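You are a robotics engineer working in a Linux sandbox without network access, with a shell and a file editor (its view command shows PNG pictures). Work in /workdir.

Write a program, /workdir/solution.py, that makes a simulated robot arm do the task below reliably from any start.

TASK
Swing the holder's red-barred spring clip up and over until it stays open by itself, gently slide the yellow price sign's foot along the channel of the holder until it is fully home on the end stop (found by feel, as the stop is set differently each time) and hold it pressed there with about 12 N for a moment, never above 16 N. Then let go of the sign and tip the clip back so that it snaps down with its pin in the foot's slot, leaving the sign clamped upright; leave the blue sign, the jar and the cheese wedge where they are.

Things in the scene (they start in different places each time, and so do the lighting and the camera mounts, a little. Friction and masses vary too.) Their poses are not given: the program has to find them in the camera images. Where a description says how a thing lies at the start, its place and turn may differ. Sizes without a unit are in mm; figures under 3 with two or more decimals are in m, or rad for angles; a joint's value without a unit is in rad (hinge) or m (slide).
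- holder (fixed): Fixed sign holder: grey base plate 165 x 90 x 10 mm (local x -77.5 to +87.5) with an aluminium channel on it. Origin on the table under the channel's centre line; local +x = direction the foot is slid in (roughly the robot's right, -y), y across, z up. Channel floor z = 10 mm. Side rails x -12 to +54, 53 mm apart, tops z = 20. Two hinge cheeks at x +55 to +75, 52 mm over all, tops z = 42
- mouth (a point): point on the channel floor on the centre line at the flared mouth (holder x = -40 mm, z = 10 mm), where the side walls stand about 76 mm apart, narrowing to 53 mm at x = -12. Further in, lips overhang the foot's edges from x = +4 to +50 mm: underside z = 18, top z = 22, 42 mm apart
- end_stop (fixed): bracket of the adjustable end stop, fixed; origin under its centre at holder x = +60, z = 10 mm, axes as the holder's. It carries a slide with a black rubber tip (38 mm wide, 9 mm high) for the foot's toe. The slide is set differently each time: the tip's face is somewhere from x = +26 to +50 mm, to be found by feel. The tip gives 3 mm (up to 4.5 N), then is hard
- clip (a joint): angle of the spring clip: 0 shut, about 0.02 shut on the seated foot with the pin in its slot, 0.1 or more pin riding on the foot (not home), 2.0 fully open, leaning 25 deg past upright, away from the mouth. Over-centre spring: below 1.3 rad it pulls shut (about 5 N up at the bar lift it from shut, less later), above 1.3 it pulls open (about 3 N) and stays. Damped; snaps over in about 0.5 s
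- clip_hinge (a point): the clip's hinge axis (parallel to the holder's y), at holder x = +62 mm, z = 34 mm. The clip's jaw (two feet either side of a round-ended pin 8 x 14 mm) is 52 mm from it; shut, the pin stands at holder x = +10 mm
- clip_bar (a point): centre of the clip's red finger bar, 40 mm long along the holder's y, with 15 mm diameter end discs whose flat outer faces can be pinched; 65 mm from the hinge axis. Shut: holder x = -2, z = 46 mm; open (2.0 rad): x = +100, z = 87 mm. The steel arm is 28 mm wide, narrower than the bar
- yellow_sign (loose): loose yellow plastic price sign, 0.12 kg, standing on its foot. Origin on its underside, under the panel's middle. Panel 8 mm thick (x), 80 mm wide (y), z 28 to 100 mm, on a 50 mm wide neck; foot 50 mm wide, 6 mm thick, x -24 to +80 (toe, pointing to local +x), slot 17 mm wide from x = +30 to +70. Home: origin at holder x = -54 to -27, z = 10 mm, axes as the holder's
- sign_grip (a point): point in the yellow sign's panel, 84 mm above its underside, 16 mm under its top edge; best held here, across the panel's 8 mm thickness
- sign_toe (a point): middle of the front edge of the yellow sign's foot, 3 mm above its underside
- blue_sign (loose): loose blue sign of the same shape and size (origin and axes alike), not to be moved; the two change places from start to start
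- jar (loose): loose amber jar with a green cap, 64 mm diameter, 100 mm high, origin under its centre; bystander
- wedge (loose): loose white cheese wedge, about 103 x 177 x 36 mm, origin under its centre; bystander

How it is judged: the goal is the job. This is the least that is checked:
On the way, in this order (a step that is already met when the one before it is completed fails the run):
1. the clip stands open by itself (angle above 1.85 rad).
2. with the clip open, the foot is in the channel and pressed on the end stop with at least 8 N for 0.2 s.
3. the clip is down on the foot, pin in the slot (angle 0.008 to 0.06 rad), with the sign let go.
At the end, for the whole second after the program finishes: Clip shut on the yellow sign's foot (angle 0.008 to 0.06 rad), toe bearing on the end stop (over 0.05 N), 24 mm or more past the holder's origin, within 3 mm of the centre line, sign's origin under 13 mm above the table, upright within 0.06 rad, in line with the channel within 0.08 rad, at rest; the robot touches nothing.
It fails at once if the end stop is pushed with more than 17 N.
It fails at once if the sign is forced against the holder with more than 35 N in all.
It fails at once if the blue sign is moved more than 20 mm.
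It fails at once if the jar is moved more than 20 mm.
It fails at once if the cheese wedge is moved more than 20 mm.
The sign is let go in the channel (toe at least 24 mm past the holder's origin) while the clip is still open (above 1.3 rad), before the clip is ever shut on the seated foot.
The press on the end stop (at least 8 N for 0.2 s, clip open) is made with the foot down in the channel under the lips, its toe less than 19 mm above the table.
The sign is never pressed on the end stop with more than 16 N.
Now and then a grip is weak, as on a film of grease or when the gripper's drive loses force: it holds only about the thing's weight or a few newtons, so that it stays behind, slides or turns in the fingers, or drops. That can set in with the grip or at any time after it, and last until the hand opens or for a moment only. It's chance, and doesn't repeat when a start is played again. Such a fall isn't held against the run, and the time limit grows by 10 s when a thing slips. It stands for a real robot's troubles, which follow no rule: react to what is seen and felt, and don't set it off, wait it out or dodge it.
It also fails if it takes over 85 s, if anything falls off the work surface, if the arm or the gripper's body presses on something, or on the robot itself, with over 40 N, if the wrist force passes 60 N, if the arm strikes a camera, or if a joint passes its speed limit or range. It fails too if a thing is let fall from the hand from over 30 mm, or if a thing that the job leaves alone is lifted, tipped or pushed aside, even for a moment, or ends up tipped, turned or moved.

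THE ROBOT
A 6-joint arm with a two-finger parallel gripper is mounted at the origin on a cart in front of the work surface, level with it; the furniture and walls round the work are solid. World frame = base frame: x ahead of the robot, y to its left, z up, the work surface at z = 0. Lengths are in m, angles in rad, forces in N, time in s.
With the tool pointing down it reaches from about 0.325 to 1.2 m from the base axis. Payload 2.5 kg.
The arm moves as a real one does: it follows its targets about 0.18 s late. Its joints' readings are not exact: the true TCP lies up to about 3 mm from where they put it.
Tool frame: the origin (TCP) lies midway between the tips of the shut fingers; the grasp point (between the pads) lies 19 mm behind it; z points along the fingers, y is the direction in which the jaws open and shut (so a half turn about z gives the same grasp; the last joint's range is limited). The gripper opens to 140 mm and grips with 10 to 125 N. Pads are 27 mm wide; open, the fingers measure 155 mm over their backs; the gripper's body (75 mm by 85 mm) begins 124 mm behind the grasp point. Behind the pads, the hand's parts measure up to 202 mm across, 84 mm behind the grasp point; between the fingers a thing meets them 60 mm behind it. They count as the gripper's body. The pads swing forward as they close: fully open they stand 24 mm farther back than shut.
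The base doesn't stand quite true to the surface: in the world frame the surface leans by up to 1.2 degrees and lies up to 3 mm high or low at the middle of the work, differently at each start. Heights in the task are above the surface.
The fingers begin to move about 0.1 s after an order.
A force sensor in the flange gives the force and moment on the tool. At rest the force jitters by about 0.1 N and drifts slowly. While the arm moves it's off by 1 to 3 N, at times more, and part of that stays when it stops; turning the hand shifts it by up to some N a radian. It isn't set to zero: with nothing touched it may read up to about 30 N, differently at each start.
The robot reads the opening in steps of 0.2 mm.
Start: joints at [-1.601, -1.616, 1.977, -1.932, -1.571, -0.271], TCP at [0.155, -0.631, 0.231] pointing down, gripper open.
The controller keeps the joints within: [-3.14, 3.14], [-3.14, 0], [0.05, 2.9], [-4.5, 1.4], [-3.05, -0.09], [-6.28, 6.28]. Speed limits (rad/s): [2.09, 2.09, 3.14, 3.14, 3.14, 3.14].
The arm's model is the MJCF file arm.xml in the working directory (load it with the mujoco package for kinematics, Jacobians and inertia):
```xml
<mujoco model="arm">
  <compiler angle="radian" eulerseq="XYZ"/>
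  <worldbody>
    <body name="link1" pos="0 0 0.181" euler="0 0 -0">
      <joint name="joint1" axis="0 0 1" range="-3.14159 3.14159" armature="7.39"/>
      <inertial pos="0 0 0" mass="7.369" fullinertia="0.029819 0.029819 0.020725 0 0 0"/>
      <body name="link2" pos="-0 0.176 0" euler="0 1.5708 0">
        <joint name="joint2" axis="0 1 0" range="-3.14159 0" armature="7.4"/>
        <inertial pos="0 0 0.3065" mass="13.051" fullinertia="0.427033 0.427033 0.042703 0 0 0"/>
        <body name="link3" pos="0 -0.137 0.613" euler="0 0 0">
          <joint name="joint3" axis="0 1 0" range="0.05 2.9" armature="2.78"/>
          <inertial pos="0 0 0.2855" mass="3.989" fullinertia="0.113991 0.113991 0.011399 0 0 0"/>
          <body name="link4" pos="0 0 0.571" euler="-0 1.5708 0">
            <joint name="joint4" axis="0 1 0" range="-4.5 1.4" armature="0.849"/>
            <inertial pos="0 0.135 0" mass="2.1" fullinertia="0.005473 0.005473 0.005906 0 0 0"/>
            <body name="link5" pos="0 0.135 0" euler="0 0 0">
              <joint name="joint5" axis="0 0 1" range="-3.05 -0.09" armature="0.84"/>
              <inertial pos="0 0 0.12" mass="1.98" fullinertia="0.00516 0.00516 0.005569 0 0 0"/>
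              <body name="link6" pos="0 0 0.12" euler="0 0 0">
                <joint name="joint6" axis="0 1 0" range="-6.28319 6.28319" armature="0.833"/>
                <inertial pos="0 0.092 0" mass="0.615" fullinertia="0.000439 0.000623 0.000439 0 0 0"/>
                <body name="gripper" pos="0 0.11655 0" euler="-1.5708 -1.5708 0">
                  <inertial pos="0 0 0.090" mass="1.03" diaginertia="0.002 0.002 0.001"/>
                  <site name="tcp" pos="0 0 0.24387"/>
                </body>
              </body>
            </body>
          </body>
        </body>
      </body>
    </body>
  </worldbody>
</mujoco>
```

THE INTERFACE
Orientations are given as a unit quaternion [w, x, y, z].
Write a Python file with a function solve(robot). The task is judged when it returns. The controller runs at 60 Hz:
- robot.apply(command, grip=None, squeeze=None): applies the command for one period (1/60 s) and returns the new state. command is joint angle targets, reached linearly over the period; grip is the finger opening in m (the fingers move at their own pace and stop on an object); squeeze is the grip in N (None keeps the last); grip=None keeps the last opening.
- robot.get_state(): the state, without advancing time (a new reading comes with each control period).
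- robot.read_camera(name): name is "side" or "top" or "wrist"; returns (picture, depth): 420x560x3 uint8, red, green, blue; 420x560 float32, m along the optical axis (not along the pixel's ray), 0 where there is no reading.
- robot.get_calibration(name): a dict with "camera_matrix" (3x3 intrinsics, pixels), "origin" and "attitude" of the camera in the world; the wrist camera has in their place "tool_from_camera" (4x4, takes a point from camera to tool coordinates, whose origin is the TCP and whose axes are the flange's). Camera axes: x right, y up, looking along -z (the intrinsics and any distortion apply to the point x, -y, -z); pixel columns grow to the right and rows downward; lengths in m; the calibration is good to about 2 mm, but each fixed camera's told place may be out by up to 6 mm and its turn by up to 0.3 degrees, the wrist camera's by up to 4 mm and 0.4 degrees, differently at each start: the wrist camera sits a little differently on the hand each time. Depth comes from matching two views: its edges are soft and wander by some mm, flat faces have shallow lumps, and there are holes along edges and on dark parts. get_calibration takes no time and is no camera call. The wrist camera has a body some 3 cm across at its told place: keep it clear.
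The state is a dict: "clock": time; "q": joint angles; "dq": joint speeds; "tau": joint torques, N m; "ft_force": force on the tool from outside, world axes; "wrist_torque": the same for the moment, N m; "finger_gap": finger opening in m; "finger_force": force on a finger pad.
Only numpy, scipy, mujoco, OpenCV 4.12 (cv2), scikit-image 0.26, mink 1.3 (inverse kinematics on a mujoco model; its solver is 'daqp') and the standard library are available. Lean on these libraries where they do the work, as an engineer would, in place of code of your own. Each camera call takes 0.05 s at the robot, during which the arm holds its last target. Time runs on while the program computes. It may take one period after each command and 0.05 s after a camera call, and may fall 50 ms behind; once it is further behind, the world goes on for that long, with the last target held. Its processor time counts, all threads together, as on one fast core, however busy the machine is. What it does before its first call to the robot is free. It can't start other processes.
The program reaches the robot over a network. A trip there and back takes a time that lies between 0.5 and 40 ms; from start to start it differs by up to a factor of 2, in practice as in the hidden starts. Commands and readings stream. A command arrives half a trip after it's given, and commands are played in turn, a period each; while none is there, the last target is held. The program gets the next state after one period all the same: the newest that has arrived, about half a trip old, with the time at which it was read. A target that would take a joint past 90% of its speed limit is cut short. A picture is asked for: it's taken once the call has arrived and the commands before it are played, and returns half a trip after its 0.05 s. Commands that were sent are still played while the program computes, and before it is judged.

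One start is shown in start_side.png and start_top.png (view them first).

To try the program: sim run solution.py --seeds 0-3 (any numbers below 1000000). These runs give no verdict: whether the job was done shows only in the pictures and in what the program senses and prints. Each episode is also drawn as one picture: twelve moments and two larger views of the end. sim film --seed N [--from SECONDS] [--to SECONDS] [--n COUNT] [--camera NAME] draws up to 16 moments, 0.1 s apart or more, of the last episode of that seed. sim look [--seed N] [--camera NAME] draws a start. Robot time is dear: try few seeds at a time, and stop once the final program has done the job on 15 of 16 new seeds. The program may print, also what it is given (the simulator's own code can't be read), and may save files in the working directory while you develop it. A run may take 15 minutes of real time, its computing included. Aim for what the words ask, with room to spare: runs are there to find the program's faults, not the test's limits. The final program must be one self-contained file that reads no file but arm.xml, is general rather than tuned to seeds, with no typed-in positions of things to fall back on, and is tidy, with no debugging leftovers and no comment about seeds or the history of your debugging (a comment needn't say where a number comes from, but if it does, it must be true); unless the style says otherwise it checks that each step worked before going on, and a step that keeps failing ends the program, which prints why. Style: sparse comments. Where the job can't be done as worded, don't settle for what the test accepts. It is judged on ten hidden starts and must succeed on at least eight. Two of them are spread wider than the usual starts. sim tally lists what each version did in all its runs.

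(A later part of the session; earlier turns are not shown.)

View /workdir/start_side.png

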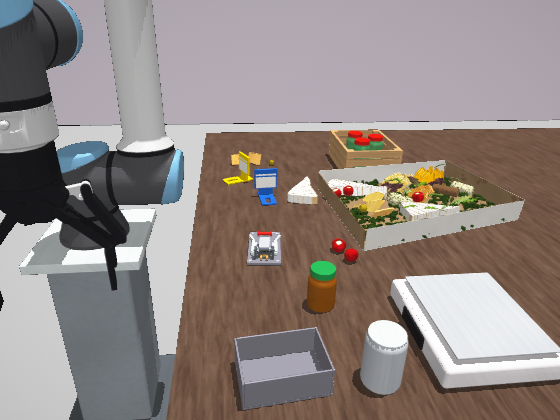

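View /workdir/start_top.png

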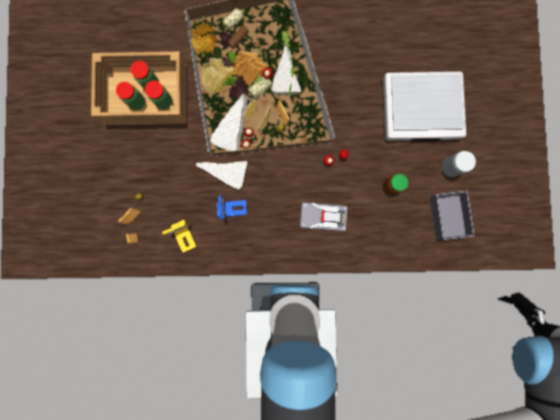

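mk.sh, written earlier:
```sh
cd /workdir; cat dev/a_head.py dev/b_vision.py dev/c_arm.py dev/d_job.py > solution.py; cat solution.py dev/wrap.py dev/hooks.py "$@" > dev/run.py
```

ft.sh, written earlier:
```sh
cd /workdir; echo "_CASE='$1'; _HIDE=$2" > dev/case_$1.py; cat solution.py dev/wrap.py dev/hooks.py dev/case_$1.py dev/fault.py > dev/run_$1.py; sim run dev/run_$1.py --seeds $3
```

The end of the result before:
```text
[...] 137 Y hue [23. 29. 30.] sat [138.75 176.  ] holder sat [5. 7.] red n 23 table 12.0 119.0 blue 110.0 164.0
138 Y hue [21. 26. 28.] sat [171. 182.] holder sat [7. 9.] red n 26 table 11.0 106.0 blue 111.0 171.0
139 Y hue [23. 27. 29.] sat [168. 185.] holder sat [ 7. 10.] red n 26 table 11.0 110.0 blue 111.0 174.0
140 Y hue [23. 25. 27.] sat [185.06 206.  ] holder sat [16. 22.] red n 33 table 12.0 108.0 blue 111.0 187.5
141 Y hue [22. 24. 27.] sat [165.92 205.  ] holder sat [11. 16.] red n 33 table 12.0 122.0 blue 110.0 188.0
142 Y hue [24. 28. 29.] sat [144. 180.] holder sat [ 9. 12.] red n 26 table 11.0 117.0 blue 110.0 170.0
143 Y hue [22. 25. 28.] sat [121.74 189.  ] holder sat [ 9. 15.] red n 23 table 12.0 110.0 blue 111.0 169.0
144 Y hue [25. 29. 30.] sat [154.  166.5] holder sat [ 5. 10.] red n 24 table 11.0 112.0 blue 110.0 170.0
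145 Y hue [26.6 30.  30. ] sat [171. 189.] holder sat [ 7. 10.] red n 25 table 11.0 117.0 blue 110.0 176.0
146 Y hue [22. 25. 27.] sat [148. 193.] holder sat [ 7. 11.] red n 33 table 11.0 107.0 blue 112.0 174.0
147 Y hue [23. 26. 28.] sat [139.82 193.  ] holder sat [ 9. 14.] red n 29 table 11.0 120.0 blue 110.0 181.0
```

```bash
cd /workdir; python - <<'E'
import sys; sys.path.insert(0,'dev'); from sub import sub
sub('dev/b_vision.py',("(hue >= 22) & (hue <= 36) & (sat > 110)","(hue >= 19) & (hue <= 36) & (sat > 100)"),
("""    def route(self, start):
        \"\"\"The lowest, then roomiest and shortest, curve from a sign pose to the channel's axis.\"\"\"""",
"""    def route(self, start, turn):
        \"\"\"The lowest, then roomiest and shortest, curve from a place and heading to the channel's axis.\"\"\""""),
("goal - start[:2, 3]","goal - start"),("xy = start[:2, 3] +","xy = start +"),("heading = yaw(start) *","heading = turn *"))
sub('dev/c_arm.py',
("""watch=None):
        start = self.target
        travel, turn = goal[:3, 3] - start[:3, 3], rotvec(goal @ inv(start))
""","""watch=None, spin=0.0):
        \"\"\"A straight move; spin, about the vertical, makes the hand turn a chosen way round.\"\"\"
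        start = self.target
        travel, turn = goal[:3, 3] - start[:3, 3], rotvec(pose(rotvec=(0, 0, -spin)) @ goal @ inv(start))
"""),
("T = pose(rotvec=u * turn) @ start","T = pose(rotvec=(0, 0, u * spin)) @ pose(rotvec=u * turn) @ start"),
("norm(turn) / 1.2)","(norm(turn) + abs(spin)) / 1.2)"),
("""    @property
    def gap""","""    @property
    def heading(self):
        \"\"\"The hand's turn about the vertical, counting whole turns.\"\"\"
        return self.q[0] - self.q[5]

    @property
    def gap"""))
sub('dev/d_job.py',
("""    def find_sign(self):
        arm = self.arm
""","""    def hand_turn(self):
        return self.arm.heading - yaw(self.holder @ ALONG)

    def sign_turn(self):
        \"\"\"The sign's heading, counted so that carrying it back does not wind up the last joint.\"\"\"
        turns = [t for t in yaw(self.sign) + 2 * np.pi * np.arange(-1, 2) if abs(t) < np.pi + 0.6]
        return min(turns, key=lambda t: abs(t - self.hand_turn()))

    def find_sign(self):
        arm = self.arm
"""),
("arm.move(above)","arm.move(above, spin=self.sign_turn() - self.hand_turn())"),
("arm.move(self.home, 0.45)","arm.move(self.home, 0.45, spin=yaw(self.home) - arm.heading)"),
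("""        arm, start = self.arm, self.sign
""","""        arm, start, turn = self.arm, self.sign, self.sign_turn()
"""),
("and abs(yaw(start)) < 0.25","and abs(turn) < 0.25"),
("self.chart.route(start)","self.chart.route(start[:2, 3], turn)"),
("(0, 0, yaw(start)))), 0.05","(0, 0, turn))), 0.05"),
("abs(yaw(start)) / 0.8","abs(turn) / 0.8"),
("""            arm.move(path(0), 0.15)
""","""            if top:
                arm.move(path(0), 0.15)
                self.measure_grip()
"""),
("speed, limit=6.0, watch","speed, limit=8.0, watch"))
sub('dev/hooks.py',("def _r(self,s):\n    o=_route(self,s)","def _r(self,*s):\n    o=_route(self,*s)"))
E
sh dev/mk.sh; sed -i 's/ch.route(inv(H)@S)/ch.route((inv(H)@S)[:2,3],yaw(inv(H)@S))/' dev/t3.py; python dev/t9.py | cut -c1-130 | grep top; sh dev/ft.sh bar False 143; sh dev/ft.sh edge True 110; sh dev/ft.sh slide True 134
```

```text
070dd285 top 
     wrist rough [-1.2  1.7 -1. ] top [0.2 8.3 6.5] 0.00
     wrist rough [ -2.3   1.  -10.8] top [-301.7 -222.2   -2.8] -2.27
     wrist rough [ -1.6   0.5 -11. ] top [-301.8 -222.6   -2.2] -2.27
18abf4fe top 
     wrist rough [-0.6  1.2 -0.9] top [-11.1  -1.4   8. ] -0.01
1f190f55 top 
     wrist rough [-1.4  1.4 -0.8] top [-9.3  2.2  2. ] -0.03
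     wrist rough [-20.2   0.7  -1.8] top [-80.6 -35.4  14.6] -0.70
     wrist rough [-19.5   0.6  -1.8] top [-79.7 -36.3  14.5] -0.69
27de1753 top 
     wrist rough [-0.4  1.3 -0.5] top [-15.9  -0.6   0. ] 0.04
     wrist rough [-18.9   1.5  -1.8] top [-198.1  173.7   33.8] -1.11
2955b917 top 
     wrist rough [-2.   1.3 -1. ] top [ 3.7  0.1 -2.2] -0.02
4fc81e62 top 
     wrist rough [-1.9  1.3 -1. ] top [-2.2  2.5  1.9] 0.03
9b2ec5de top 
     wrist rough [-1.1  1.6 -0.9] top [-6.  -3.1 -2.9] 0.08
ac045323 top 
     wrist rough [-2.4  1.7 -0.8] top [-1.  -1.3  0.9] -0.04
ccd98053 top 
     wrist rough [-1.9  1.2 -0.9] top [1.5 7.1 5.8] 0.02
d006e56c top 
     wrist rough [-1.8  0.9 -1.2] top [ 3.4 -2.   0.5] 0.00
eccf9108 top 
ef6f5027 top 
     wrist rough [-1.3  1.5 -0.9] top [ 4.  -0.2  0.9] 0.10
seed 143: ran (60.9 s, 0.28 s of it while the program computed)
  peaks (forces smoothed over 0.04 s; joint_speed as a share of its limit): {'wrist_N': 12.44, 'joint_speed': 0.74}
  printed:
    log 3b795c2b
    FAULT bar 8.4167
    11.7 s, open_clip: the clip did not stay open (0.01 rad)
    21.2 find_sign [-400.518   17.051   -0.417] [ 0.006 -0.002 -1.094]
    route top 0.043 len 0.40 end -0.098
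    24.8 measure_grip [ 0.27   0.354 -0.307] [ 0.002  0.003 -0.001]
    28.9 put_down [-400.736   16.925   50.851] [-0.003  0.004 -1.091]
    29.5 s, seat_sign: the sign has slipped in the fingers
    30.3 find_sign [-399.557   17.337   -0.389] [ 0.003 -0.001 -1.098]
    route top 0.043 len 0.40 end -0.098
    33.9 measure_grip [ 0.272  0.253 -0.256] [ 0.002  0.003 -0.002]
    34.9 measure_grip [ 0.249  0.25  -0.319] [ 0.005  0.002 -0.002]
    38.3 measure_grip [ 0.18   0.055 -0.234] [0.001 0.005 0.003]
    40.0 measure_grip [ 0.314  0.004 -0.364] [-0.004  0.003  0.003]
    51.2 slide_and_press [-39.174  -0.086  11.757] [ 0.005  0.018 -0.002]
    53.3 check_seated [-42.34   -0.27   10.232] [ 0.002 -0.002  0.   ]
    59.5 check_seated [-42.799  -0.39   10.374] [ 0.001 -0.001  0.   ]
    Done: clip at 0.035 rad, toe 37.2 mm past the holder's origin.
seed 143 drawn, picture: /workdir/pics/film_19_143.png
1 run
seed 110: ran (51.84 s, 0.53 s of it while the program computed)
  peaks (forces smoothed over 0.04 s; joint_speed as a share of its limit): {'wrist_N': 14.69, 'joint_speed': 0.7}
  printed:
    log c946acb6
    13.6 find_sign [-277.795  -97.388   -0.16 ] [ 0.    -0.007 -1.556]
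    route top 0.043 len 0.21 end -0.098
    17.2 measure_grip [ 0.254 -0.489 -0.055] [0.    0.005 0.   ]
    18.2 measure_grip [ 0.294 -0.447 -0.081] [ 0.003  0.003 -0.   ]
    FAULT edge 19.875
    22.5 put_down [-98.019  -0.043  57.747] [-0.  0. -0.]
    22.9 s, seat_sign: the shape does not fit the picture
    23.7 find_sign [-109.756  -20.076    5.218] [-0.056 -0.21  -0.558]
    route top 0.043 len 0.05 end -0.098
    27.8 measure_grip [ 0.535 -0.006  0.039] [ 0.004  0.002 -0.005]
    28.8 measure_grip [ 0.284 -0.356  0.024] [-0.002  0.004 -0.   ]
    30.2 measure_grip [ 0.263 -0.493  0.054] [-0.002  0.005  0.002]
    32.0 measure_grip [ 0.283 -0.483  0.081] [0.    0.004 0.002]
    42.0 slide_and_press [-47.516   0.045  11.529] [0.002 0.019 0.002]
    44.2 check_seated [-50.739   0.011  10.178] [ 0.002 -0.    -0.006]
    50.4 check_seated [-51.296   0.082  10.24 ] [-0.003  0.002 -0.004]
    Done: clip at 0.030 rad, toe 28.7 mm past the holder's origin.
seed 110 drawn, picture: /workdir/pics/film_20_110.png
1 run
seed 134: ran (47.28 s, 0.25 s of it while the program computed)
  peaks (forces smoothed over 0.04 s; joint_speed as a share of its limit): {'wrist_N': 14.46, 'joint_speed': 0.79}
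  printed:
    log da551955
    13.6 find_sign [-272.952   59.397    0.065] [0.003 0.011 2.948]
    route top 0.028 len 0.13 end -0.180
    17.3 measure_grip [-0.088 -0.585  0.015] [-0.006  0.005 -0.005]
    18.2 measure_grip [-0.022 -0.64  -0.045] [-0.005  0.004 -0.004]
    23.2 measure_grip [ 0.074 -0.763 -0.066] [-0.009  0.002 -0.002]
    24.9 measure_grip [ 0.074 -0.665  0.082] [-0.007  0.004 -0.003]
    27.1 measure_grip [-0.078 -0.614  0.028] [-0.007  0.003 -0.005]
    FAULT slide 30.1583
    37.5 slide_and_press [-45.553  -0.118  12.089] [0.005 0.023 0.002]
    39.7 check_seated [-48.56   -0.257  10.271] [-0.001 -0.001  0.   ]
    45.9 check_seated [-48.993  -0.003  10.229] [ 0.009  0.001 -0.003]
    Done: clip at 0.029 rad, toe 31.0 mm past the holder's origin.
seed 134 drawn, picture: /workdir/pics/film_21_134.png
1 run
```

```bash
cd /workdir; python - <<'E'
import sys; sys.path.insert(0,'dev'); from sub import sub
sub('dev/b_vision.py',("""        self.void = height < -0.03
""","""        # The clip will be open by the time the sign comes, which leaves only the channel.
        channel = view.cover(transform(holder, corners_of(CHANNEL)))
        height[channel] = np.minimum(height[channel], CHANNEL[0, 1, 2])
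        self.void = height < -0.03
"""))
sub('dev/a_head.py',("SIGN = MM","CHANNEL = MM * np.array([[[-40, -40, 0], [50, 40, 22]]])\nSIGN = MM"))
sub('dev/d_job.py',("arm.grip(0.07)\n        self.in_hand","arm.grip(0.05)\n        self.in_hand"),
("held, deadline = 0.0, arm","held, peak, deadline = 0.0, 0.0, arm"),
("""            if place[0] + TOE > HOME[1] + 0.008""","""            peak = max(peak, push)
            if place[0] + TOE > HOME[1] + 0.008"""),
("""        for _ in range(round(2.5 / DT)):""","""        print(f"Pressed on the end stop with {push:.1f} N, {peak:.1f} N at most.")
        for _ in range(round(2.5 / DT)):"""))
E
sh dev/mk.sh; python dev/t3.py dev/log_*.pkl | cut -c1-90; cat solution.py
```

View /workdir/m.png

```text
dev/log_070dd285.pkl 0.08971810340881348 0.039759394 0.40194853375820466 [-1.80000000e-01 
dev/log_18abf4fe.pkl 0.06257295608520508 0.0 0.5367291758589873 [-1.80000000e-01 -2.541098
dev/log_1f190f55.pkl 0.06504058837890625 0.0 0.04708906301030251 [-1.80000000e-01  5.12587
dev/log_27de1753.pkl 0.06464958190917969 0.0 0.21082227915956975 [-1.80000000e-01  4.00320
dev/log_2955b917.pkl 0.06174206733703613 0.0 0.40753107926534904 [-1.80000000e-01  3.11360
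dev/log_3b795c2b.pkl 0.05901455879211426 0.022 0.40349660580581503 [-9.80000000e-02 -9.825
dev/log_4fc81e62.pkl 0.06351089477539062 0.0 0.13342078539355065 [-1.8000000e-01  1.946003
dev/log_9b2ec5de.pkl 0.06367993354797363 0.022 0.2468792577965712 [-9.80000000e-02 -1.4865
dev/log_ac045323.pkl 0.06753373146057129 0.0 0.1089436470151032 [-1.80000000e-01 -1.779203
dev/log_c946acb6.pkl 0.06261563301086426 0.022 0.23298656867705353 [-9.80000000e-02 -2.168
dev/log_ccd98053.pkl 0.06737399101257324 0.0 0.5879145591733571 [-1.80000000e-01 -1.281137
dev/log_d006e56c.pkl 0.08917427062988281 0.034220904 0.37027880546638176 [-1.80000000e-01 
dev/log_da551955.pkl 0.08621549606323242 0.015058915 0.12771068989565718 [-1.80000000e-01 
dev/log_eccf9108.pkl 0.05863761901855469 0.0 0.27204939516287946 [-1.80000000e-01  2.61320
dev/log_ef6f5027.pkl 0.06100654602050781 0.0 0.21234646417358333 [-1.80000000e-01 -1.33440
"""Open the holder's clip, seat the yellow sign on the end stop, and snap the clip shut."""
import itertools
from contextlib import suppress

import cv2
import mujoco
import numpy as np
from numpy.linalg import inv, norm
from scipy import ndimage
from scipy.interpolate import CubicSpline
from scipy.optimize import least_squares
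from scipy.spatial.transform import Rotation
from skimage.measure import find_contours

DT = 1 / 60
MM = 1e-3
TRIES = 4

# Shapes as boxes (low corner, high corner) in their own frames.
PLATE = MM * np.array([[[-77.5, -45, 0], [87.5, 45, 10]]])
CHANNEL = MM * np.array([[[-40, -40, 0], [50, 40, 22]]])
SIGN = MM * np.array([
    [[-4, -40, 28], [4, 40, 100]],
    [[-4, -25, 0], [4, 25, 28]],
    [[-24, -25, 0], [30, 25, 6]],
    [[-24, -25, 0], [80, -8.5, 6]],
    [[-24, 8.5, 0], [80, 25, 6]],
    [[70, -25, 0], [80, 25, 6]],
])
FOOTPRINT = MM * np.array([(x, y, 0) for x in (-24, 2, 28, 54, 80) for y in (-25, 0, 25)] + [(0, -40, 0), (0, 40, 0)])
TOE = 80 * MM
FLOOR = 10 * MM
WEIGHT = 0.12 * 9.81
TIP_GIVE = 3 * MM
HINGE = MM * np.array([62, 0, 34])
BAR = MM * np.array([-64, 0, 12])  # from the hinge, clip shut
BAR_RADIUS = 4 * MM

# Tool pointing down, with the jaws along or across a thing's x axis.
ALONG = np.array([[0, 1, 0, 0], [1, 0, 0, 0], [0, 0, -1, 0], [0, 0, 0, 1.0]])
ACROSS = np.diag([1.0, -1, -1, 1])

TRAVEL = 140 * MM  # fingertip height that clears the signs, the jar and the open clip
GRIP_HEIGHT = 65 * MM  # fingertips above the sign's underside
SQUEEZE = 60.0
PRESS = 12.0
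CARRY = 15 * MM  # foot above whatever it passes over
HOVER = 0.6 * MM  # foot above the channel floor

# Places of the toe along the holder's x.
RUN_UP = -100 * MM
PLATE_EDGE = PLATE[0, 0, 0]
MOUTH = -18 * MM
LIPS = 4 * MM
FEEL_FROM = 20 * MM
HOME = (24 * MM, 56 * MM)


class StepFailed(Exception):
    """A step did not work and may be tried again."""


class GiveUp(Exception):
    """The job cannot go on."""


def pose(position=(0, 0, 0), rotvec=(0, 0, 0)):
    T = np.eye(4)
    T[:3, :3] = Rotation.from_rotvec(rotvec).as_matrix()
    T[:3, 3] = position
    return T


def shift(x=0.0, y=0.0, z=0.0):
    return pose((x, y, z))


def transform(T, points):
    return np.asarray(points) @ T[:3, :3].T + T[:3, 3]


def rotvec(T):
    return Rotation.from_matrix(T[:3, :3]).as_rotvec()


def tilt(T):
    return np.arccos(min(T[2, 2], 1.0))


def yaw(T):
    return np.arctan2(T[1, 0], T[0, 0])


def bar_at(angle):
    return HINGE + Rotation.from_rotvec((0, angle, 0)).apply(BAR)


def corners_of(boxes):
    return np.array([list(itertools.product(*box.T)) for box in boxes])


def toe_of(sign):
    return transform(sign, (TOE, 0, 0))


# ---------------------------------------------------------------- vision

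class View:
    """One colour and depth picture, with its points in the world frame."""

    def __init__(self, rgb, depth, K, camera):
        self.depth, self.K = depth, K
        self.camera = camera @ np.diag([1.0, -1, -1, 1])
        self.valid = depth > 0
        hue, sat, val = cv2.split(cv2.cvtColor(rgb, cv2.COLOR_RGB2HSV))
        self.yellow = (hue >= 19) & (hue <= 36) & (sat > 100) & (val > 50)
        self.blue = (hue >= 100) & (hue <= 120) & (sat > 110) & (val > 40)
        self.red = ((hue <= 10) | (hue >= 170)) & (sat > 110) & (val > 50)
        self.grey = (sat < 60) & (val > 40)

    def points(self, mask):
        rows, cols = np.nonzero(mask & self.valid)
        rays = np.c_[cols, rows, np.ones(len(rows))] @ inv(self.K).T
        return transform(self.camera, rays * self.depth[rows, cols, None])

    def heights(self, table):
        height = np.zeros(self.depth.shape, np.float32)
        height[self.valid] = transform(inv(table), self.points(self.valid))[:, 2]
        return cv2.medianBlur(height, 3)

    def project(self, points):
        pixels = transform(inv(self.camera), points) @ self.K.T
        return pixels[..., :2] / pixels[..., 2:]

    def cover(self, points):
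        """Mask of the convex outline of some world points."""
        hull = cv2.convexHull(self.project(points.reshape(-1, 3)).round().astype(np.int32))
        return cv2.fillConvexPoly(np.zeros(self.depth.shape, np.uint8), hull, 1) > 0

    def table(self):
        """A frame whose xy plane is the work surface."""
        grid = np.zeros_like(self.valid)
        grid[::5, ::5] = True
        p = self.points(grid & ~self.grey)
        p = p[np.abs(p[:, 2]) < 0.03]
        if len(p) < 300:
            raise StepFailed("the work surface is not in view")
        A = np.c_[p[:, :2], np.ones(len(p))]
        error = p[:, 2] - np.median(p[:, 2])
        for band in MM * np.array([12, 8, 5, 3, 3]):
            near = np.abs(error) < band
            plane = np.linalg.lstsq(A[near], p[near, 2], rcond=None)[0]
            error = p[:, 2] - A @ plane
        return pose((0, 0, plane[2]), (plane[1], -plane[0], 0))


def blobs(mask, bridge, min_area):
    closed = cv2.morphologyEx(mask.astype(np.uint8), cv2.MORPH_CLOSE, np.ones((bridge, bridge), np.uint8))
    count, labels, stats, _ = cv2.connectedComponentsWithStats(closed)
    return [labels == i for i in range(1, count) if stats[i, cv2.CC_STAT_AREA] >= min_area]


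def rectangle(points):
    """Centre, unit long axis and (length, width) of the tightest rectangle."""
    centre, size, angle = cv2.minAreaRect(points[:, :2].astype(np.float32))
    angle = np.radians(angle) + (np.pi / 2 if size[0] < size[1] else 0)
    return np.array(centre), np.array([np.cos(angle), np.sin(angle)]), np.array([max(size), min(size)])


def on_table(table, xy, direction):
    return table @ pose((*xy, 0), (0, 0, np.arctan2(direction[1], direction[0])))


def spot_holder(view, table):
    """Rough pose of the grey plate of the right size that carries something red."""
    found = []
    for blob in blobs(view.grey & (view.heights(table) > 0.002), 3, 300):
        p = transform(inv(table), view.points(blob))
        p = p[(p[:, 2] > -0.01) & (p[:, 2] < 0.06)]
        if len(p) < 200:
            continue
        centre, axis, size = rectangle(p)
        misfit = np.abs(size - (PLATE[0, 1] - PLATE[0, 0])[:2]).max()
        if np.cov((p[:, :2] - centre) @ axis, p[:, 2])[0, 1] < 0:
            axis = -axis
        holder = on_table(table, centre - PLATE[0, :, 0].mean() * axis, axis)
        if misfit < 0.03 and len(bar_points(view, holder, 0.02)) >= 3:
            found.append((misfit, holder))
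    if not found:
        raise StepFailed("the holder is not in view")
    return min(found, key=lambda f: f[0])[1]


def spot_sign(view, table):
    """Rough pose of the yellow thing that best matches a tall thin panel on a flat foot."""
    found = []
    bridge = int(0.018 * view.K[0, 0] / view.camera[2, 3]) | 1
    for blob in blobs(view.yellow, bridge, 100):
        points = thin(view.points(blob & view.yellow), 2000)
        p = transform(inv(table), points)
        panel, foot = p[(p[:, 2] > 0.055) & (p[:, 2] < 0.125)], p[np.abs(p[:, 2]) < 0.03]
        if len(panel) < 10 or len(foot) < 40:
            continue
        centre, axis, _ = rectangle(panel)
        normal = np.array([-axis[1], axis[0]])
        normal *= np.sign((foot[:, :2].mean(0) - centre) @ normal)
        centre += axis * np.median((foot[:, :2] - centre) @ axis)
        sign = on_table(table, centre, normal)
        explained = np.mean(box_distance(SIGN, transform(inv(sign), points)) < 0.018)
        filled = view.yellow[view.cover(transform(sign, FOOTPRINT[:-2]))].mean()
        if explained > 0.6 and filled > 0.4:
            found.append((explained + filled, sign))
    if not found:
        raise StepFailed("no yellow sign is seen standing")
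    return max(found, key=lambda f: f[0])[1]


def box_distance(boxes, points):
    gap = np.abs(points[:, None] - boxes.mean(1)) - (boxes[:, 1] - boxes[:, 0]) / 2
    return (norm(np.maximum(gap, 0), axis=2) + np.minimum(gap.max(2), 0)).min(1)


def outline_distance(view, corners, pixels):
    """Signed distance of pixels from the joint silhouette of boxes, given by their corners."""
    distances = []
    for box in view.project(corners):
        hull = box[cv2.convexHull(box.astype(np.float32), returnPoints=False)[:, 0]]
        edges = np.roll(hull, -1, 0) - hull
        normals = edges[:, ::-1] * (1, -1) / norm(edges, axis=1, keepdims=True)
        distances.append((pixels @ normals.T - (hull * normals).sum(1)).max(1))
    return np.min(distances, 0)


def thin(rows, count):
    return rows[::max(1, len(rows) // count)]


def fit_shape(view, boxes, mask, guess, free, reach):
    """Refine a pose so that the boxes match the mask's outline and depth."""
    corners = corners_of(boxes)
    solid = boxes.copy()
    solid[solid[:, 0, 2] == 0, 0, 2] = -0.05  # undersides are never seen, so depth must not match them
    inner = thin(view.points(ndimage.binary_erosion(mask, iterations=2)), 3000)
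    inner = thin(inner[box_distance(boxes, transform(inv(guess), inner)) < reach], 300)
    outline = np.vstack([np.empty((0, 2))] + find_contours(mask, 0.5))[:, ::-1]
    pixel = norm(guess[:3, 3] - view.camera[:3, 3]) / view.K[0, 0]
    outline = thin(outline[np.abs(outline_distance(view, transform(guess, corners), outline)) * pixel < reach], 300)
    if len(inner) < 50 or len(outline) < 50:
        raise StepFailed("too little of the thing is in view")

    def moved(x):
        step = np.zeros(6)
        step[free] = x
        return guess @ pose(step[:3] * MM, step[3:] * 0.02)

    def residuals(x):
        T = moved(x)
        return np.r_[outline_distance(view, transform(T, corners), outline) * pixel,
                     box_distance(solid, transform(inv(T), inner))] / MM

    x = np.zeros(len(free))
    for scale in (3.0, 0.7):
        result = least_squares(residuals, x, loss="cauchy", f_scale=scale, ftol=1e-4, max_nfev=20)
        x = result.x
    close = np.abs(result.fun) < 1.5
    if close[:len(outline)].mean() < 0.25 or close[len(outline):].mean() < 0.4:
        raise StepFailed("the shape does not fit the picture")
    return moved(x)


def fit_holder(view, rough):
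    level = view.table()
    local = inv(level) @ rough
    guess = on_table(level, local[:2, 3], local[:2, 0])
    raised = ndimage.binary_dilation(view.heights(level) > 0.005, iterations=3)
    return fit_shape(view, PLATE, ndimage.binary_fill_holes(view.grey & raised), guess, [0, 1, 2, 5], 0.02)


def fit_sign(view, guess):
    return fit_shape(view, SIGN, view.yellow, guess, [0, 1, 2, 3, 4, 5], 0.03)


def bar_points(view, holder, slack):
    """Red points near the bar's arc, from the hinge, in the holder's axes."""
    p = transform(inv(holder), view.points(view.red)) - HINGE
    radius = np.hypot(p[:, 0], p[:, 2])
    return p[(np.abs(p[:, 1]) < 0.014) & (np.abs(radius - norm(BAR)) < slack) & (p[:, 2] > -slack)]


def clip_angle(view, holder):
    p = bar_points(view, holder, 0.012)
    if len(p) < 30:
        raise StepFailed("the clip's bar is not in view")
    surface = np.median(p, 0)
    ray = surface + HINGE - transform(inv(holder), view.camera[:3, 3])
    x, _, z = surface + 0.85 * BAR_RADIUS * ray / norm(ray)
    return np.arctan2(z, -x) - np.arctan2(BAR[2], -BAR[0])


# ---------------------------------------------------------------- carrying route

class Chart:
    """Heights of the things on the table, from the top camera, looked up in the holder's frame."""

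    def __init__(self, view, table, holder, sign):
        self.view, self.holder = view, holder
        height = view.heights(table)
        near_blue = ndimage.binary_dilation(view.blue, iterations=2)
        height[ndimage.binary_dilation(view.cover(transform(sign, corners_of(SIGN))), iterations=3) & ~view.blue] = 0
        # Depth misses the blue sign's low foot and rounds off its thin panel.
        height[view.blue & (height > -0.01) & (height < 0.01)] = 0.01
        height[near_blue & (height > 0.045) & (height < 0.1)] = 0.1
        # The clip will be open by the time the sign comes, which leaves only the channel.
        channel = view.cover(transform(holder, corners_of(CHANNEL)))
        height[channel] = np.minimum(height[channel], CHANNEL[0, 1, 2])
        self.void = height < -0.03
        height[height < 0.009] = 0
        pixel = view.camera[2, 3] / view.K[0, 0]
        self.height = ndimage.maximum_filter(height, 2 * round(0.014 / pixel) + 1)
        room = ndimage.distance_transform_edt((height == 0) & ~self.void) * pixel
        self.crowding = np.clip(1 - room / 0.04, 0, 1)

    def under(self, xy, heading):
        """Pixels under the sign for each of a row of places and headings."""
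        flat = (xy @ (1, 1j))[:, None] + np.exp(1j * heading)[:, None] * (FOOTPRINT @ (1, 1j, 0))
        points = transform(self.holder, np.stack([flat.real, flat.imag, np.zeros(flat.shape)], -1))
        pixels = self.view.project(points).round().astype(int)[..., ::-1]
        return tuple(np.clip(pixels, 0, np.array(self.height.shape) - 1).transpose(2, 0, 1))

    def route(self, start, turn):
        """The lowest, then roomiest and shortest, curve from a place and heading to the channel's axis."""
        u = np.linspace(0, 1, 40)
        best = (np.inf,)
        for toe in (RUN_UP, MOUTH):
            goal = np.array([toe - TOE, 0])
            if toe == RUN_UP and self.height[self.under(goal[None], np.zeros(1))].any():
                continue
            line = goal - start
            side = line[::-1] * (1, -1) / max(norm(line), 0.1)
            bends = np.linspace(-0.24, 0.24, 9)
            for first, second, turned in itertools.product(bends, bends, (u, u ** 2, 1 - (1 - u) ** 3)):
                bow = 3 * u * (1 - u) * ((1 - u) * first + u * second)
< truncated lines 358-478 >
...ht:
            self.move(shift(z=height - self.target[2, 3]) @ self.target, 0.2, limit=40.0)

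    def grip(self, gap, squeeze=None):
        """Order an opening and wait until the fingers have stopped."""
        self.step(grip=gap, squeeze=squeeze)
        self.wait(0.2)
        for _ in range(20):
            before = self.gap
            self.wait(0.1)
            if abs(self.gap - before) < 0.3 * MM:
                break

    def ease_fingers(self, gap, speed):
        start = self.gap
        for opening in np.linspace(start, gap, int(abs(gap - start) / speed / DT) + 2):
            self.step(grip=opening)

    def look(self, settle=0.35):
        self.wait(settle)
        rgb, depth = self.robot.read_camera("wrist")
        self.state = self.robot.get_state()
        K = self.robot.get_calibration("wrist")["camera_matrix"]
        return View(rgb, depth, K, self.tool @ self.wrist_camera)

    def look_from_top(self):
        info = self.robot.get_calibration("top")
        camera = pose(info["origin"], Rotation.from_quat(info["attitude"], scalar_first=True).as_rotvec())
        return View(*self.robot.read_camera("top"), info["camera_matrix"], camera)


# ---------------------------------------------------------------- job

class Job:
    """The steps of the task. Poses of the sign are kept in the holder's frame."""

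    def __init__(self, robot):
        self.arm = Arm(robot)
        self.home = self.arm.target
        self.holder = self.chart = self.sign = None
        self.in_hand = self.held_view = self.held_mask = None
        self.hover = HOVER
        self.pressed_at = None

    def attempt(self, step):
        for _ in range(TRIES):
            try:
                return step()
            except StepFailed as failure:
                reason = f"{step.__name__}: {failure}"
                print(f"{self.arm.state['clock']:.1f} s, {reason}")
        raise GiveUp(f"{reason} ({TRIES} tries)")

    def rise(self):
        self.arm.rise_to(self.holder[2, 3] + TRAVEL)

    def survey(self):
        view = self.arm.look_from_top()
        table = view.table()
        self.holder, sign = spot_holder(view, table), spot_sign(view, table)
        self.sign = inv(self.holder) @ sign
        self.chart = Chart(view, table, self.holder.copy(), sign)

    def measure_holder(self):
        """Two views a quarter turn apart give the holder's pose and the wrist camera's mounting error."""
        arm, rough = self.arm, self.holder
        arm.move(rough @ shift(-0.05, -0.02, TRAVEL + 0.02) @ ALONG, 0.45)
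        poses, axes = [], []
        for viewpoint in (shift(-0.05, -0.025, 0.1) @ ALONG, shift(-0.01, 0, 0.09) @ ACROSS):
            arm.move(rough @ viewpoint)
            poses.append(fit_holder(arm.look(), rough))
            axes.append(arm.tool[:3, :2])
        error = np.linalg.solve((axes[0] - axes[1])[:2], (poses[1] - poses[0])[:2, 3])
        twist = yaw(inv(poses[0]) @ poses[1])
        if norm(error) > 0.01 or abs(twist) > 0.025:
            raise StepFailed("two views of the holder disagree")
        arm.wrist_camera = shift(*error) @ arm.wrist_camera
        self.holder = pose(axes[0] @ error) @ poses[0] @ pose(rotvec=(0, 0, twist / 2))
        self.chart.holder[:3, :3] = self.holder[:3, :3]
        self.sign = inv(self.chart.holder) @ rough @ self.sign

    # ------------------------------------------------------------ clip

    def open_clip(self):
        arm = self.arm

        def pinch(angle):
            return self.holder @ pose(bar_at(angle) - (0, 0, 0.014)) @ ACROSS

        def still_pinched(_):
            if not 0.035 < arm.gap < 0.044:
                raise StepFailed("the bar is not between the fingers")

        if clip_angle(arm.look(0), self.holder) > 1.85:
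            return
        try:
            arm.step(grip=0.065, squeeze=15)
            arm.move(shift(z=0.035) @ pinch(0), 0.15)
            arm.move(pinch(0), 0.08, limit=12.0)
            arm.ease_fingers(0.034, 0.06)
            arm.grip(0.03)
            arm.follow(lambda u: pinch(1.9 * u), 2.6, limit=30.0, watch=still_pinched)
            arm.wait(0.2)
        finally:
            arm.grip(0.075)
            self.rise()
            arm.wait(0.2)
        angle = clip_angle(arm.look(0.1), self.holder)
        if angle < 1.85:
            raise StepFailed(f"the clip did not stay open ({angle:.2f} rad)")

    def shut_clip(self):
        """Push the bar over the spring's dead centre with the shut fingers."""
        arm = self.arm

        def behind_bar(u):
            return self.holder @ pose(bar_at(2.0 - 0.95 * u) + (0.018 - 0.006 * u, 0, -0.01)) @ ALONG

        try:
            arm.step(grip=0.0, squeeze=40)
            arm.move(shift(z=0.06) @ behind_bar(0))
            arm.move(behind_bar(0), 0.1, limit=10.0)
            arm.follow(behind_bar, 1.9)
            arm.wait(0.3)
        finally:
            self.rise()
        arm.step(grip=0.12)
        arm.move(self.holder @ shift(self.sign[0, 3] + 0.015, 0, TRAVEL) @ ALONG)
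        view = arm.look()
        angle = clip_angle(view, self.holder)
        if angle > 1.3:
            raise StepFailed("the clip is still open")
        if angle > 0.07:
            raise GiveUp(f"the clip's pin is riding on the foot ({angle:.2f} rad)")
        return view, angle

    # ------------------------------------------------------------ sign

    def hand_turn(self):
        return self.arm.heading - yaw(self.holder @ ALONG)

    def sign_turn(self):
        """The sign's heading, counted so that carrying it back does not wind up the last joint."""
        turns = [t for t in yaw(self.sign) + 2 * np.pi * np.arange(-1, 2) if abs(t) < np.pi + 0.6]
        return min(turns, key=lambda t: abs(t - self.hand_turn()))

    def find_sign(self):
        arm = self.arm
        above = self.holder @ pose((*self.sign[:2, 3], TRAVEL + 0.01), (0, 0, yaw(self.sign))) @ ALONG
        arm.step(grip=0.1)
        arm.move(above, spin=self.sign_turn() - self.hand_turn())
        view = arm.look()
        try:
            self.sign = inv(self.holder) @ fit_sign(view, spot_sign(view, view.table()))
        except StepFailed:
            arm.move(shift(z=0.08) @ arm.target)
            arm.move(self.home, 0.45, spin=yaw(self.home) - arm.heading)
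            view = arm.look_from_top()
            self.sign = inv(self.chart.holder) @ spot_sign(view, view.table())
            raise
        if tilt(self.sign) > 0.5:
            raise GiveUp("the yellow sign has fallen over")

    def grasp(self):
        arm = self.arm
        grasp = self.holder @ self.sign @ shift(z=GRIP_HEIGHT) @ ALONG
        arm.step(grip=0.036, squeeze=SQUEEZE)
        arm.move(grasp @ shift(z=-0.055), 0.15)
        arm.move(grasp, 0.1, limit=10.0)
        arm.ease_fingers(0.016, 0.05)
        arm.tare()
        arm.zero = arm.zero - (0, 0, WEIGHT)
        arm.ease_fingers(0.004, 0.05)
        self.in_hand = inv(grasp) @ self.holder @ self.sign
        arm.grip(0.0)
        self.feel_grip()

    def holding(self, sign):
        """The tool pose that puts the held sign at a pose."""
        return self.holder @ sign @ inv(self.in_hand)

    def feel_grip(self, _=None):
        if self.arm.state["finger_force"] < SQUEEZE / 2 or not 0.003 < self.arm.gap < 0.0095:
            raise StepFailed("the fingers have no firm hold on the sign")

    def measure_grip(self):
        """Fit the sign's pose in the hand, and keep the picture to compare later ones with."""
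        view = self.arm.look(0.3)
        tool = self.arm.tool
        seen = fit_sign(view, tool @ self.in_hand)
        change = inv(tool @ self.in_hand) @ seen
        self.in_hand = inv(tool) @ seen
        if norm(change[:3, 3]) > 0.002 or norm(rotvec(change)) > 0.04:
            raise StepFailed("the sign has slipped in the fingers")
        self.held_view = view
        self.held_mask = ndimage.binary_erosion(view.yellow & view.cover(transform(seen, corners_of(SIGN))), iterations=2)

    def watch_grip(self, tick):
        self.feel_grip()
        if tick % 24 == 0:
            view, before = self.arm.look(0), self.held_view
            sunk = np.median((view.depth - before.depth)[self.held_mask & view.valid & before.valid])
            if view.yellow[self.held_mask].mean() < 0.8 or not abs(sunk) < 0.003:
                raise StepFailed("the sign has slipped in the fingers")

    def carry(self):
        """Bring the sign to just above the channel's mouth, low over the table where there is room."""
        arm, start, turn = self.arm, self.sign, self.sign_turn()
        at_mouth = toe_of(start)[0] > PLATE_EDGE and abs(toe_of(start)[1]) < 0.015 and abs(turn) < 0.25
        ground = 0.0 if at_mouth else start[2, 3]
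        if not at_mouth:
            top, length, curve = self.chart.route(start[:2, 3], turn)
        arm.move(self.holding(pose((*start[:2, 3], ground + CARRY), (0, 0, turn))), 0.05, limit=15.0)
        self.measure_grip()
        if not at_mouth:
            def path(u):
                x, y, heading = curve(u)
                return self.holding(pose((x, y, (1 - u) * ground + top + CARRY), (0, 0, heading)))

            if top:
                arm.move(path(0), 0.15)
                self.measure_grip()
            seconds = 0.4 + max(length / 0.16, abs(turn) / 0.8)
            # Above an obstacle there is nowhere to set a slipping sign down, so the check comes after it.
            arm.follow(path, seconds, limit=15.0, watch=None if top else self.watch_grip)
            end = curve(1)[0] + TOE
            if top:
                self.measure_grip()
                self.glide(end, 0.06)
            if end < PLATE_EDGE:
                self.glide(PLATE_EDGE - 0.005, 0.06)
                self.measure_grip()
                self.glide(PLATE_EDGE + 0.004, 0.02)
        self.glide(MOUTH, 0.07)
        self.measure_grip()
        arm.tare()

    def glide(self, toe, speed):
        self.arm.move(self.holding(shift(toe - TOE, 0, CARRY)), speed, limit=8.0, watch=self.feel_grip)

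    def comply(self, place, advance, rest=0.0):
        """One period of sliding that gives way sideways and upwards; returns the push along the channel."""
        force = self.arm.force(self.holder)
        give = (0.3 * deadband(force[1], 1.0), 0.35 * deadband(force[2] - rest, 0.7))
        place += DT * MM * np.r_[advance, np.clip(give, -2.5, 2.5)]
        place[1:] = np.clip(place[1:], (-0.004, FLOOR - 0.002), (0.004, FLOOR + 0.003))
        self.arm.step(self.holding(pose(place)))
        self.feel_grip()
        return -self.arm.force(self.holder)[0]

    def slide_and_press(self, toe):
        """Slide in until the end stop is felt, hold the press, then ease off to a light touch."""
        arm = self.arm
        place = np.array([toe - TOE, 0, FLOOR + self.hover])
        arm.move(self.holding(pose(place)), 0.015, limit=15.0, watch=self.feel_grip)
        push = 0.0
        while place[0] + TOE < FEEL_FROM:
            push = self.comply(place, 15.0)
            if push > 5.0:
                self.hover -= 0.6 * MM
                raise StepFailed("the foot is caught short of the end stop")
        held, peak, deadline = 0.0, 0.0, arm.state["clock"] + 18
        while held < 0.7:
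            push = self.comply(place, np.interp(push, (1.5, 3, PRESS - 4, PRESS, PRESS + 2), (7, 2.5, 1.8, 0, -2)))
            held = held + DT if abs(push - PRESS) < 1.2 else 0.0
            peak = max(peak, push)
            if place[0] + TOE > HOME[1] + 0.008 or arm.state["clock"] > deadline:
                raise StepFailed("the press did not build up")
        view = arm.look(0)
        self.sign = inv(self.holder) @ fit_sign(view, arm.tool @ self.in_hand)
        self.pressed_at = toe_of(self.sign)[0]
        if not HOME[0] < self.pressed_at < HOME[1] or toe_of(self.sign)[2] > FLOOR + 0.003:
            raise StepFailed("the foot was not pressed on the end stop")
        print(f"Pressed on the end stop with {push:.1f} N, {peak:.1f} N at most.")
        for _ in range(round(2.5 / DT)):
            push = self.comply(place, np.clip(1.2 * (2.5 - push), -3, 1), rest=1.5)

    def let_go(self):
        """Open slowly, so that the stop's spring cannot throw the sign back."""
        self.arm.ease_fingers(0.014, 0.005)
        self.arm.grip(0.03)
        self.in_hand = None

    def put_down(self):
        """After a fault: take the load off, lower the sign onto what is under it and open the hand."""
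        arm = self.arm
        self.sign = inv(self.holder) @ arm.tool @ self.in_hand
        if toe_of(self.sign)[0] > 0:
            arm.step(self.holder @ shift(x=-0.001) @ inv(self.holder) @ arm.tool)
            arm.move(self.holder @ shift(x=-0.005) @ inv(self.holder) @ arm.target, 0.05, limit=40.0)
        with suppress(StepFailed):
            self.sign = inv(self.holder) @ fit_sign(arm.look(0.25), arm.tool @ self.in_hand)
            foot = transform(self.sign, FOOTPRINT[:-2])
            on_plate = np.all((foot > PLATE[0, 0])[:, :2] & (foot < PLATE[0, 1])[:, :2], axis=1)
            drop = (foot[:, 2] - FLOOR * on_plate).min()
            if drop > 0.002 and arm.gap > 0.003:
                arm.move(shift(z=0.001 - drop) @ arm.target, 0.04, limit=6.0)
        arm.ease_fingers(0.02, 0.025)
        arm.grip(0.05)
        self.in_hand = None

    def check_seated(self, view, slack):
        self.sign = inv(self.holder) @ fit_sign(view, self.holder @ self.sign)
        toe = toe_of(self.sign)
        if toe[0] < self.pressed_at - TIP_GIVE - slack:
            raise StepFailed("the toe has come off the end stop")
        if abs(toe[1]) > 0.003 or self.sign[2, 3] > FLOOR + 0.003 or tilt(self.sign) > 0.06 or abs(yaw(self.sign)) > 0.08:
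            raise StepFailed("the sign does not stand true in the channel")

    def seat_sign(self):
        try:
            self.find_sign()
            self.grasp()
            toe = toe_of(self.sign)
            if LIPS - 0.002 < toe[0] < HOME[1] and abs(toe[1]) < 0.005 and toe[2] < FLOOR + 0.005:
                self.measure_grip()
                self.slide_and_press(min(toe[0], FEEL_FROM))
            else:
                self.carry()
                self.slide_and_press(MOUTH)
            self.let_go()
            self.check_seated(self.arm.look(0), slack=0.8 * MM)
        except StepFailed:
            if self.in_hand is not None:
                self.put_down()
            raise
        finally:
            if self.in_hand is None:
                self.rise()

    def run(self):
        for step in (self.survey, self.measure_holder, self.open_clip, self.seat_sign):
            self.attempt(step)
        view, angle = self.attempt(self.shut_clip)
        self.check_seated(view, slack=2 * MM)
        print(f"Done: clip at {angle:.3f} rad, toe {toe_of(self.sign)[0] / MM:.1f} mm past the holder's origin.")


def solve(robot):
    try:
        Job(robot).run()
    except (StepFailed, GiveUp) as failure:
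        print(f"Stopped: {failure}")
```

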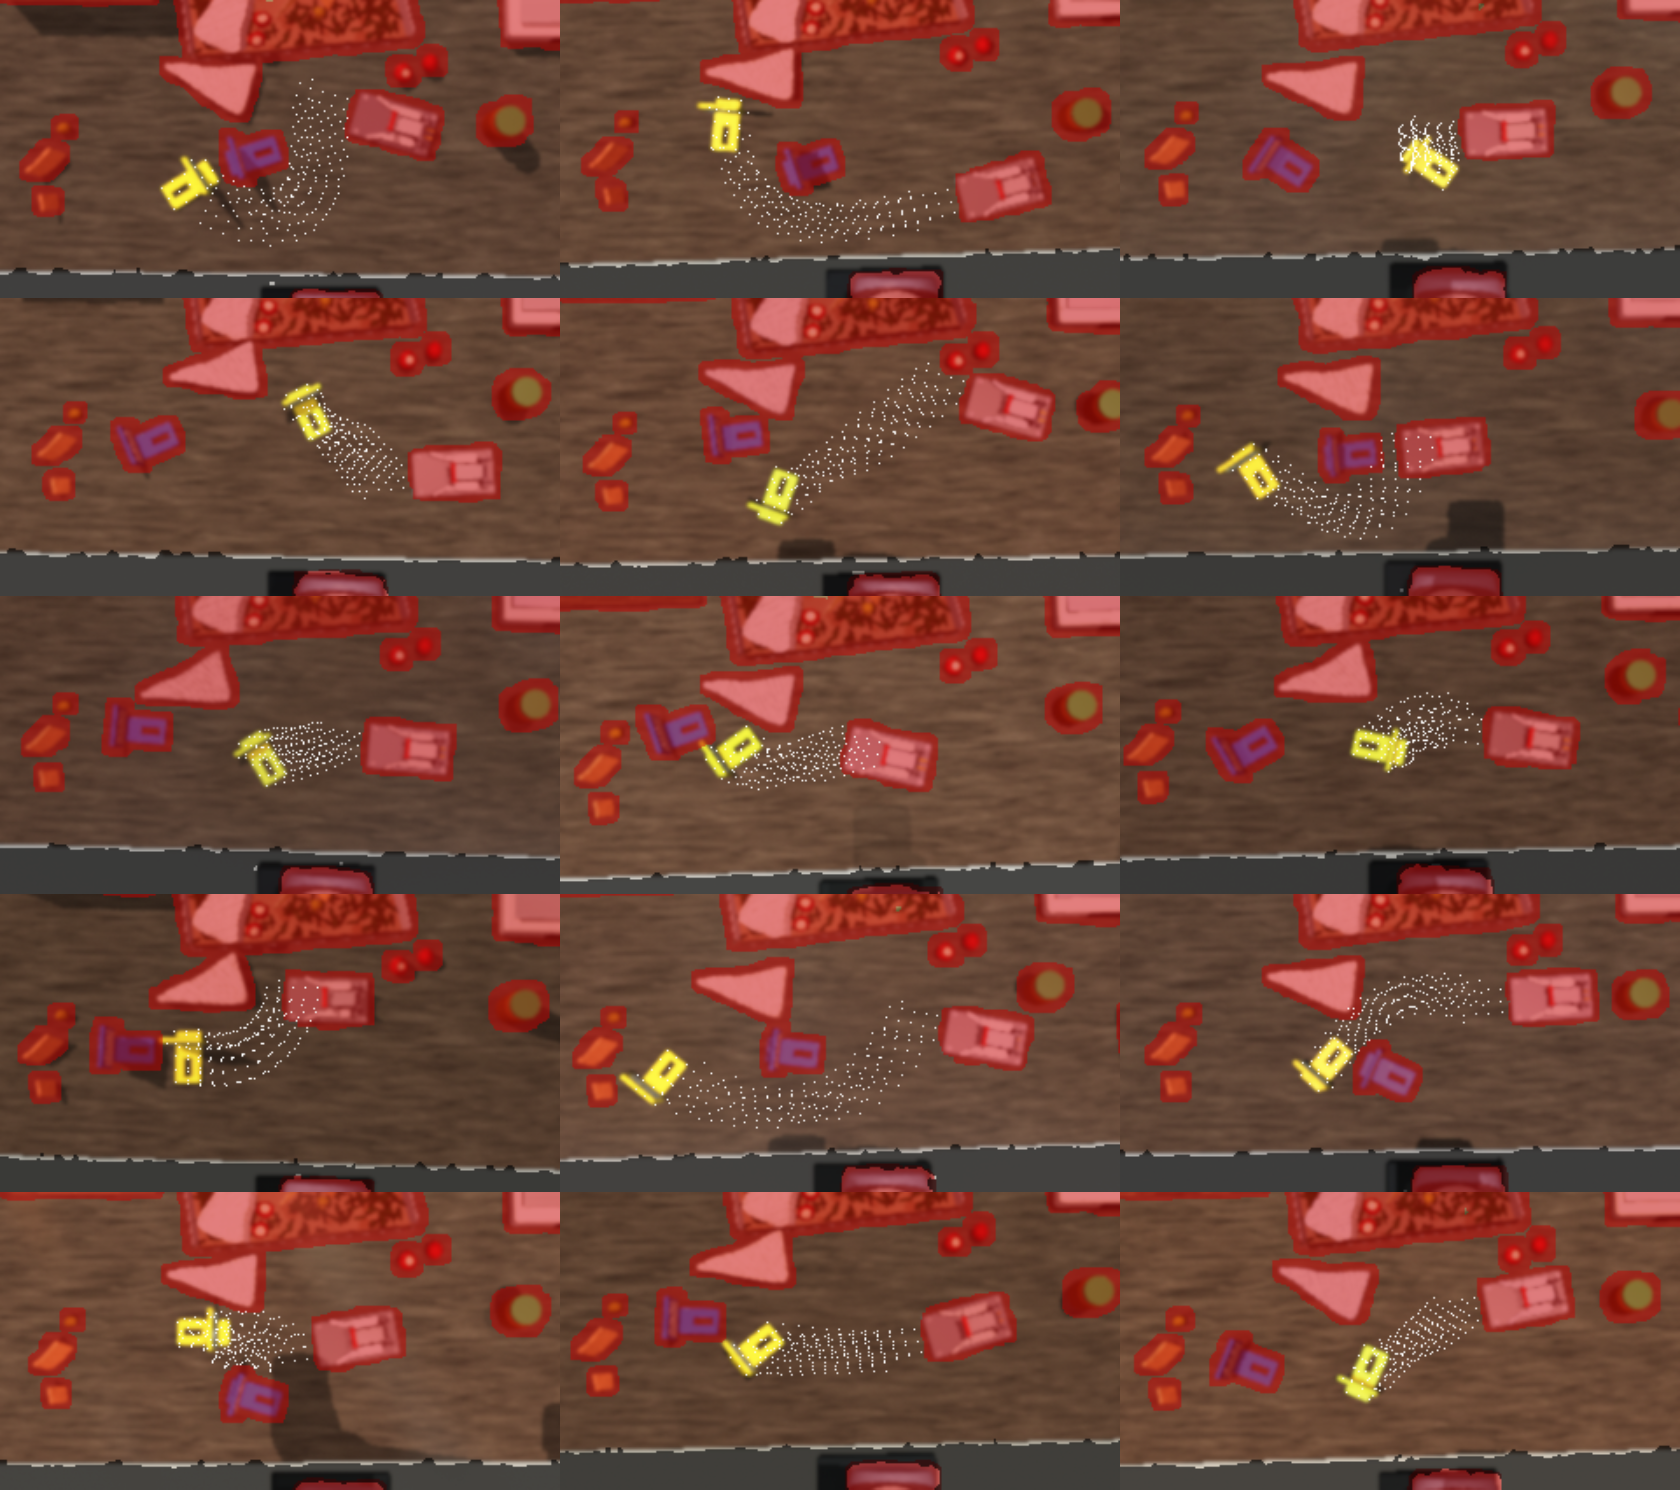

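```bash
cd /workdir; python - <<'E'
import sys; sys.path.insert(0,'dev'); from sub import sub
sub('dev/b_vision.py',("""    def route(self""","""    def is_free(self, sign):
        return not self.height[self.under(sign[None, :2, 3], np.array([yaw(sign)]))].any()

    def route(self"""),
("self.height[self.under(goal[None], np.zeros(1))].any():","not self.is_free(shift(*goal)):"),
("""        p = p[(p[:, 2] > -0.01) & (p[:, 2] < 0.06)]
""","""        p = p[(p[:, 2] > -0.01) & (p[:, 2] < 0.06)]
"""),
("""        height[ndimage.binary_dilation(view.cover(transform(sign, corners_of(SIGN))), iterations=3) & ~view.blue] = 0
""","""        own = ndimage.binary_dilation(view.cover(transform(sign, corners_of(SIGN))), iterations=3)
        height[own & ~view.blue] = 0
"""))
sub('dev/a_head.py',("FOOTPRINT = MM * np.array([(x, y, 0) for x in (-24, 2, 28, 54, 80) for y in (-25, 0, 25)] + [(0, -40, 0), (0, 40, 0)])",
"FOOT = MM * np.array([(x, y, 0) for x in (-24, 2, 28, 54, 80) for y in (-25, 0, 25)])\nFOOTPRINT = np.r_[FOOT, MM * np.array([(0, -40, 0), (0, 40, 0)])]"))
sub('dev/b_vision.py',("FOOTPRINT[:-2]","FOOT"))
sub('dev/c_arm.py',("def grip(self, gap, squeeze=None)","def grip(self, gap)"),("self.step(grip=gap, squeeze=squeeze)","self.step(grip=gap)"))
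sub('dev/d_job.py',("FOOTPRINT[:-2]","FOOT"),
("""            # Above an obstacle there is nowhere to set a slipping sign down, so the check comes after it.
""",""),
("watch=None if top else self.watch_grip","watch=self.watch_grip"),
("""    def watch_grip(self, tick):
""","""    def watch_grip(self, tick):
        # Above an obstacle there is nowhere to set a slipping sign down, so the check comes after it.
        if not self.chart.is_free(inv(self.holder) @ self.arm.target @ self.in_hand):
            return
"""),
("> 0.002 or norm(rotvec","> 0.0025 or norm(rotvec"),
("""        self.held_mask = ndimage.binary_erosion(view.yellow & view.cover(transform(seen, corners_of(SIGN))), iterations=2)
""","""        outline = view.cover(transform(seen, corners_of(SIGN)))
        self.held_mask = ndimage.binary_erosion(view.yellow & outline, iterations=2)
"""),
("""        if abs(toe[1]) > 0.003 or self.sign[2, 3] > FLOOR + 0.003 or tilt(self.sign) > 0.06 or abs(yaw(self.sign)) > 0.08:
""","""        centred = abs(toe[1]) < 0.003 and self.sign[2, 3] < FLOOR + 0.003
        if not centred or tilt(self.sign) > 0.06 or abs(yaw(self.sign)) > 0.08:
"""))
E
sh dev/mk.sh; sim run solution.py --seeds 200-205
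```

```text
seed 200: ran (41.98 s, 0.05 s of it while the program computed)
  peaks (forces smoothed over 0.04 s; joint_speed as a share of its limit): {'wrist_N': 12.74, 'joint_speed': 0.77}
  printed:
    Pressed on the end stop with 11.9 N, 11.9 N at most.
    Done: clip at 0.030 rad, toe 27.6 mm past the holder's origin.
seed 201: ran (45.78 s)
  peaks (forces smoothed over 0.04 s; joint_speed as a share of its limit): {'wrist_N': 12.09, 'joint_speed': 0.63}
  printed:
    Pressed on the end stop with 11.6 N, 11.8 N at most.
    Done: clip at 0.028 rad, toe 46.8 mm past the holder's origin.
seed 202: ran (43.58 s, 0.15 s of it while the program computed)
  peaks (forces smoothed over 0.04 s; joint_speed as a share of its limit): {'wrist_N': 12.2, 'joint_speed': 0.57}
  printed:
    Pressed on the end stop with 11.1 N, 11.6 N at most.
    Done: clip at 0.030 rad, toe 32.0 mm past the holder's origin.
seed 203: ran (52.05 s, 0.33 s of it while the program computed)
  peaks (forces smoothed over 0.04 s; joint_speed as a share of its limit): {'wrist_N': 15.39, 'joint_speed': 0.88}
  printed:
    17.2 s, seat_sign: the shape does not fit the picture
    Pressed on the end stop with 11.7 N, 11.8 N at most.
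    Done: clip at 0.026 rad, toe 43.1 mm past the holder's origin.
seed 204: ran (47.57 s, 0.05 s of it while the program computed)
  peaks (forces smoothed over 0.04 s; joint_speed as a share of its limit): {'wrist_N': 12.75, 'joint_speed': 0.62}
  printed:
    Pressed on the end stop with 11.0 N, 12.6 N at most.
    Done: clip at 0.034 rad, toe 40.5 mm past the holder's origin.
seed 205: ran (47.43 s, 0.06 s of it while the program computed)
  peaks (forces smoothed over 0.04 s; joint_speed as a share of its limit): {'wrist_N': 11.5, 'joint_speed': 0.72}
  printed:
    Pressed on the end stop with 11.1 N, 11.5 N at most.
    Done: clip at 0.028 rad, toe 36.8 mm past the holder's origin.
seed 200 drawn, picture: /workdir/pics/film_27_200.png
seed 201 drawn, picture: /workdir/pics/film_27_201.png
seed 202 drawn, picture: /workdir/pics/film_27_202.png
seed 203 drawn, picture: /workdir/pics/film_27_203.png
seed 204 drawn, picture: /workdir/pics/film_27_204.png
seed 205 drawn, picture: /workdir/pics/film_27_205.png
6 run
```

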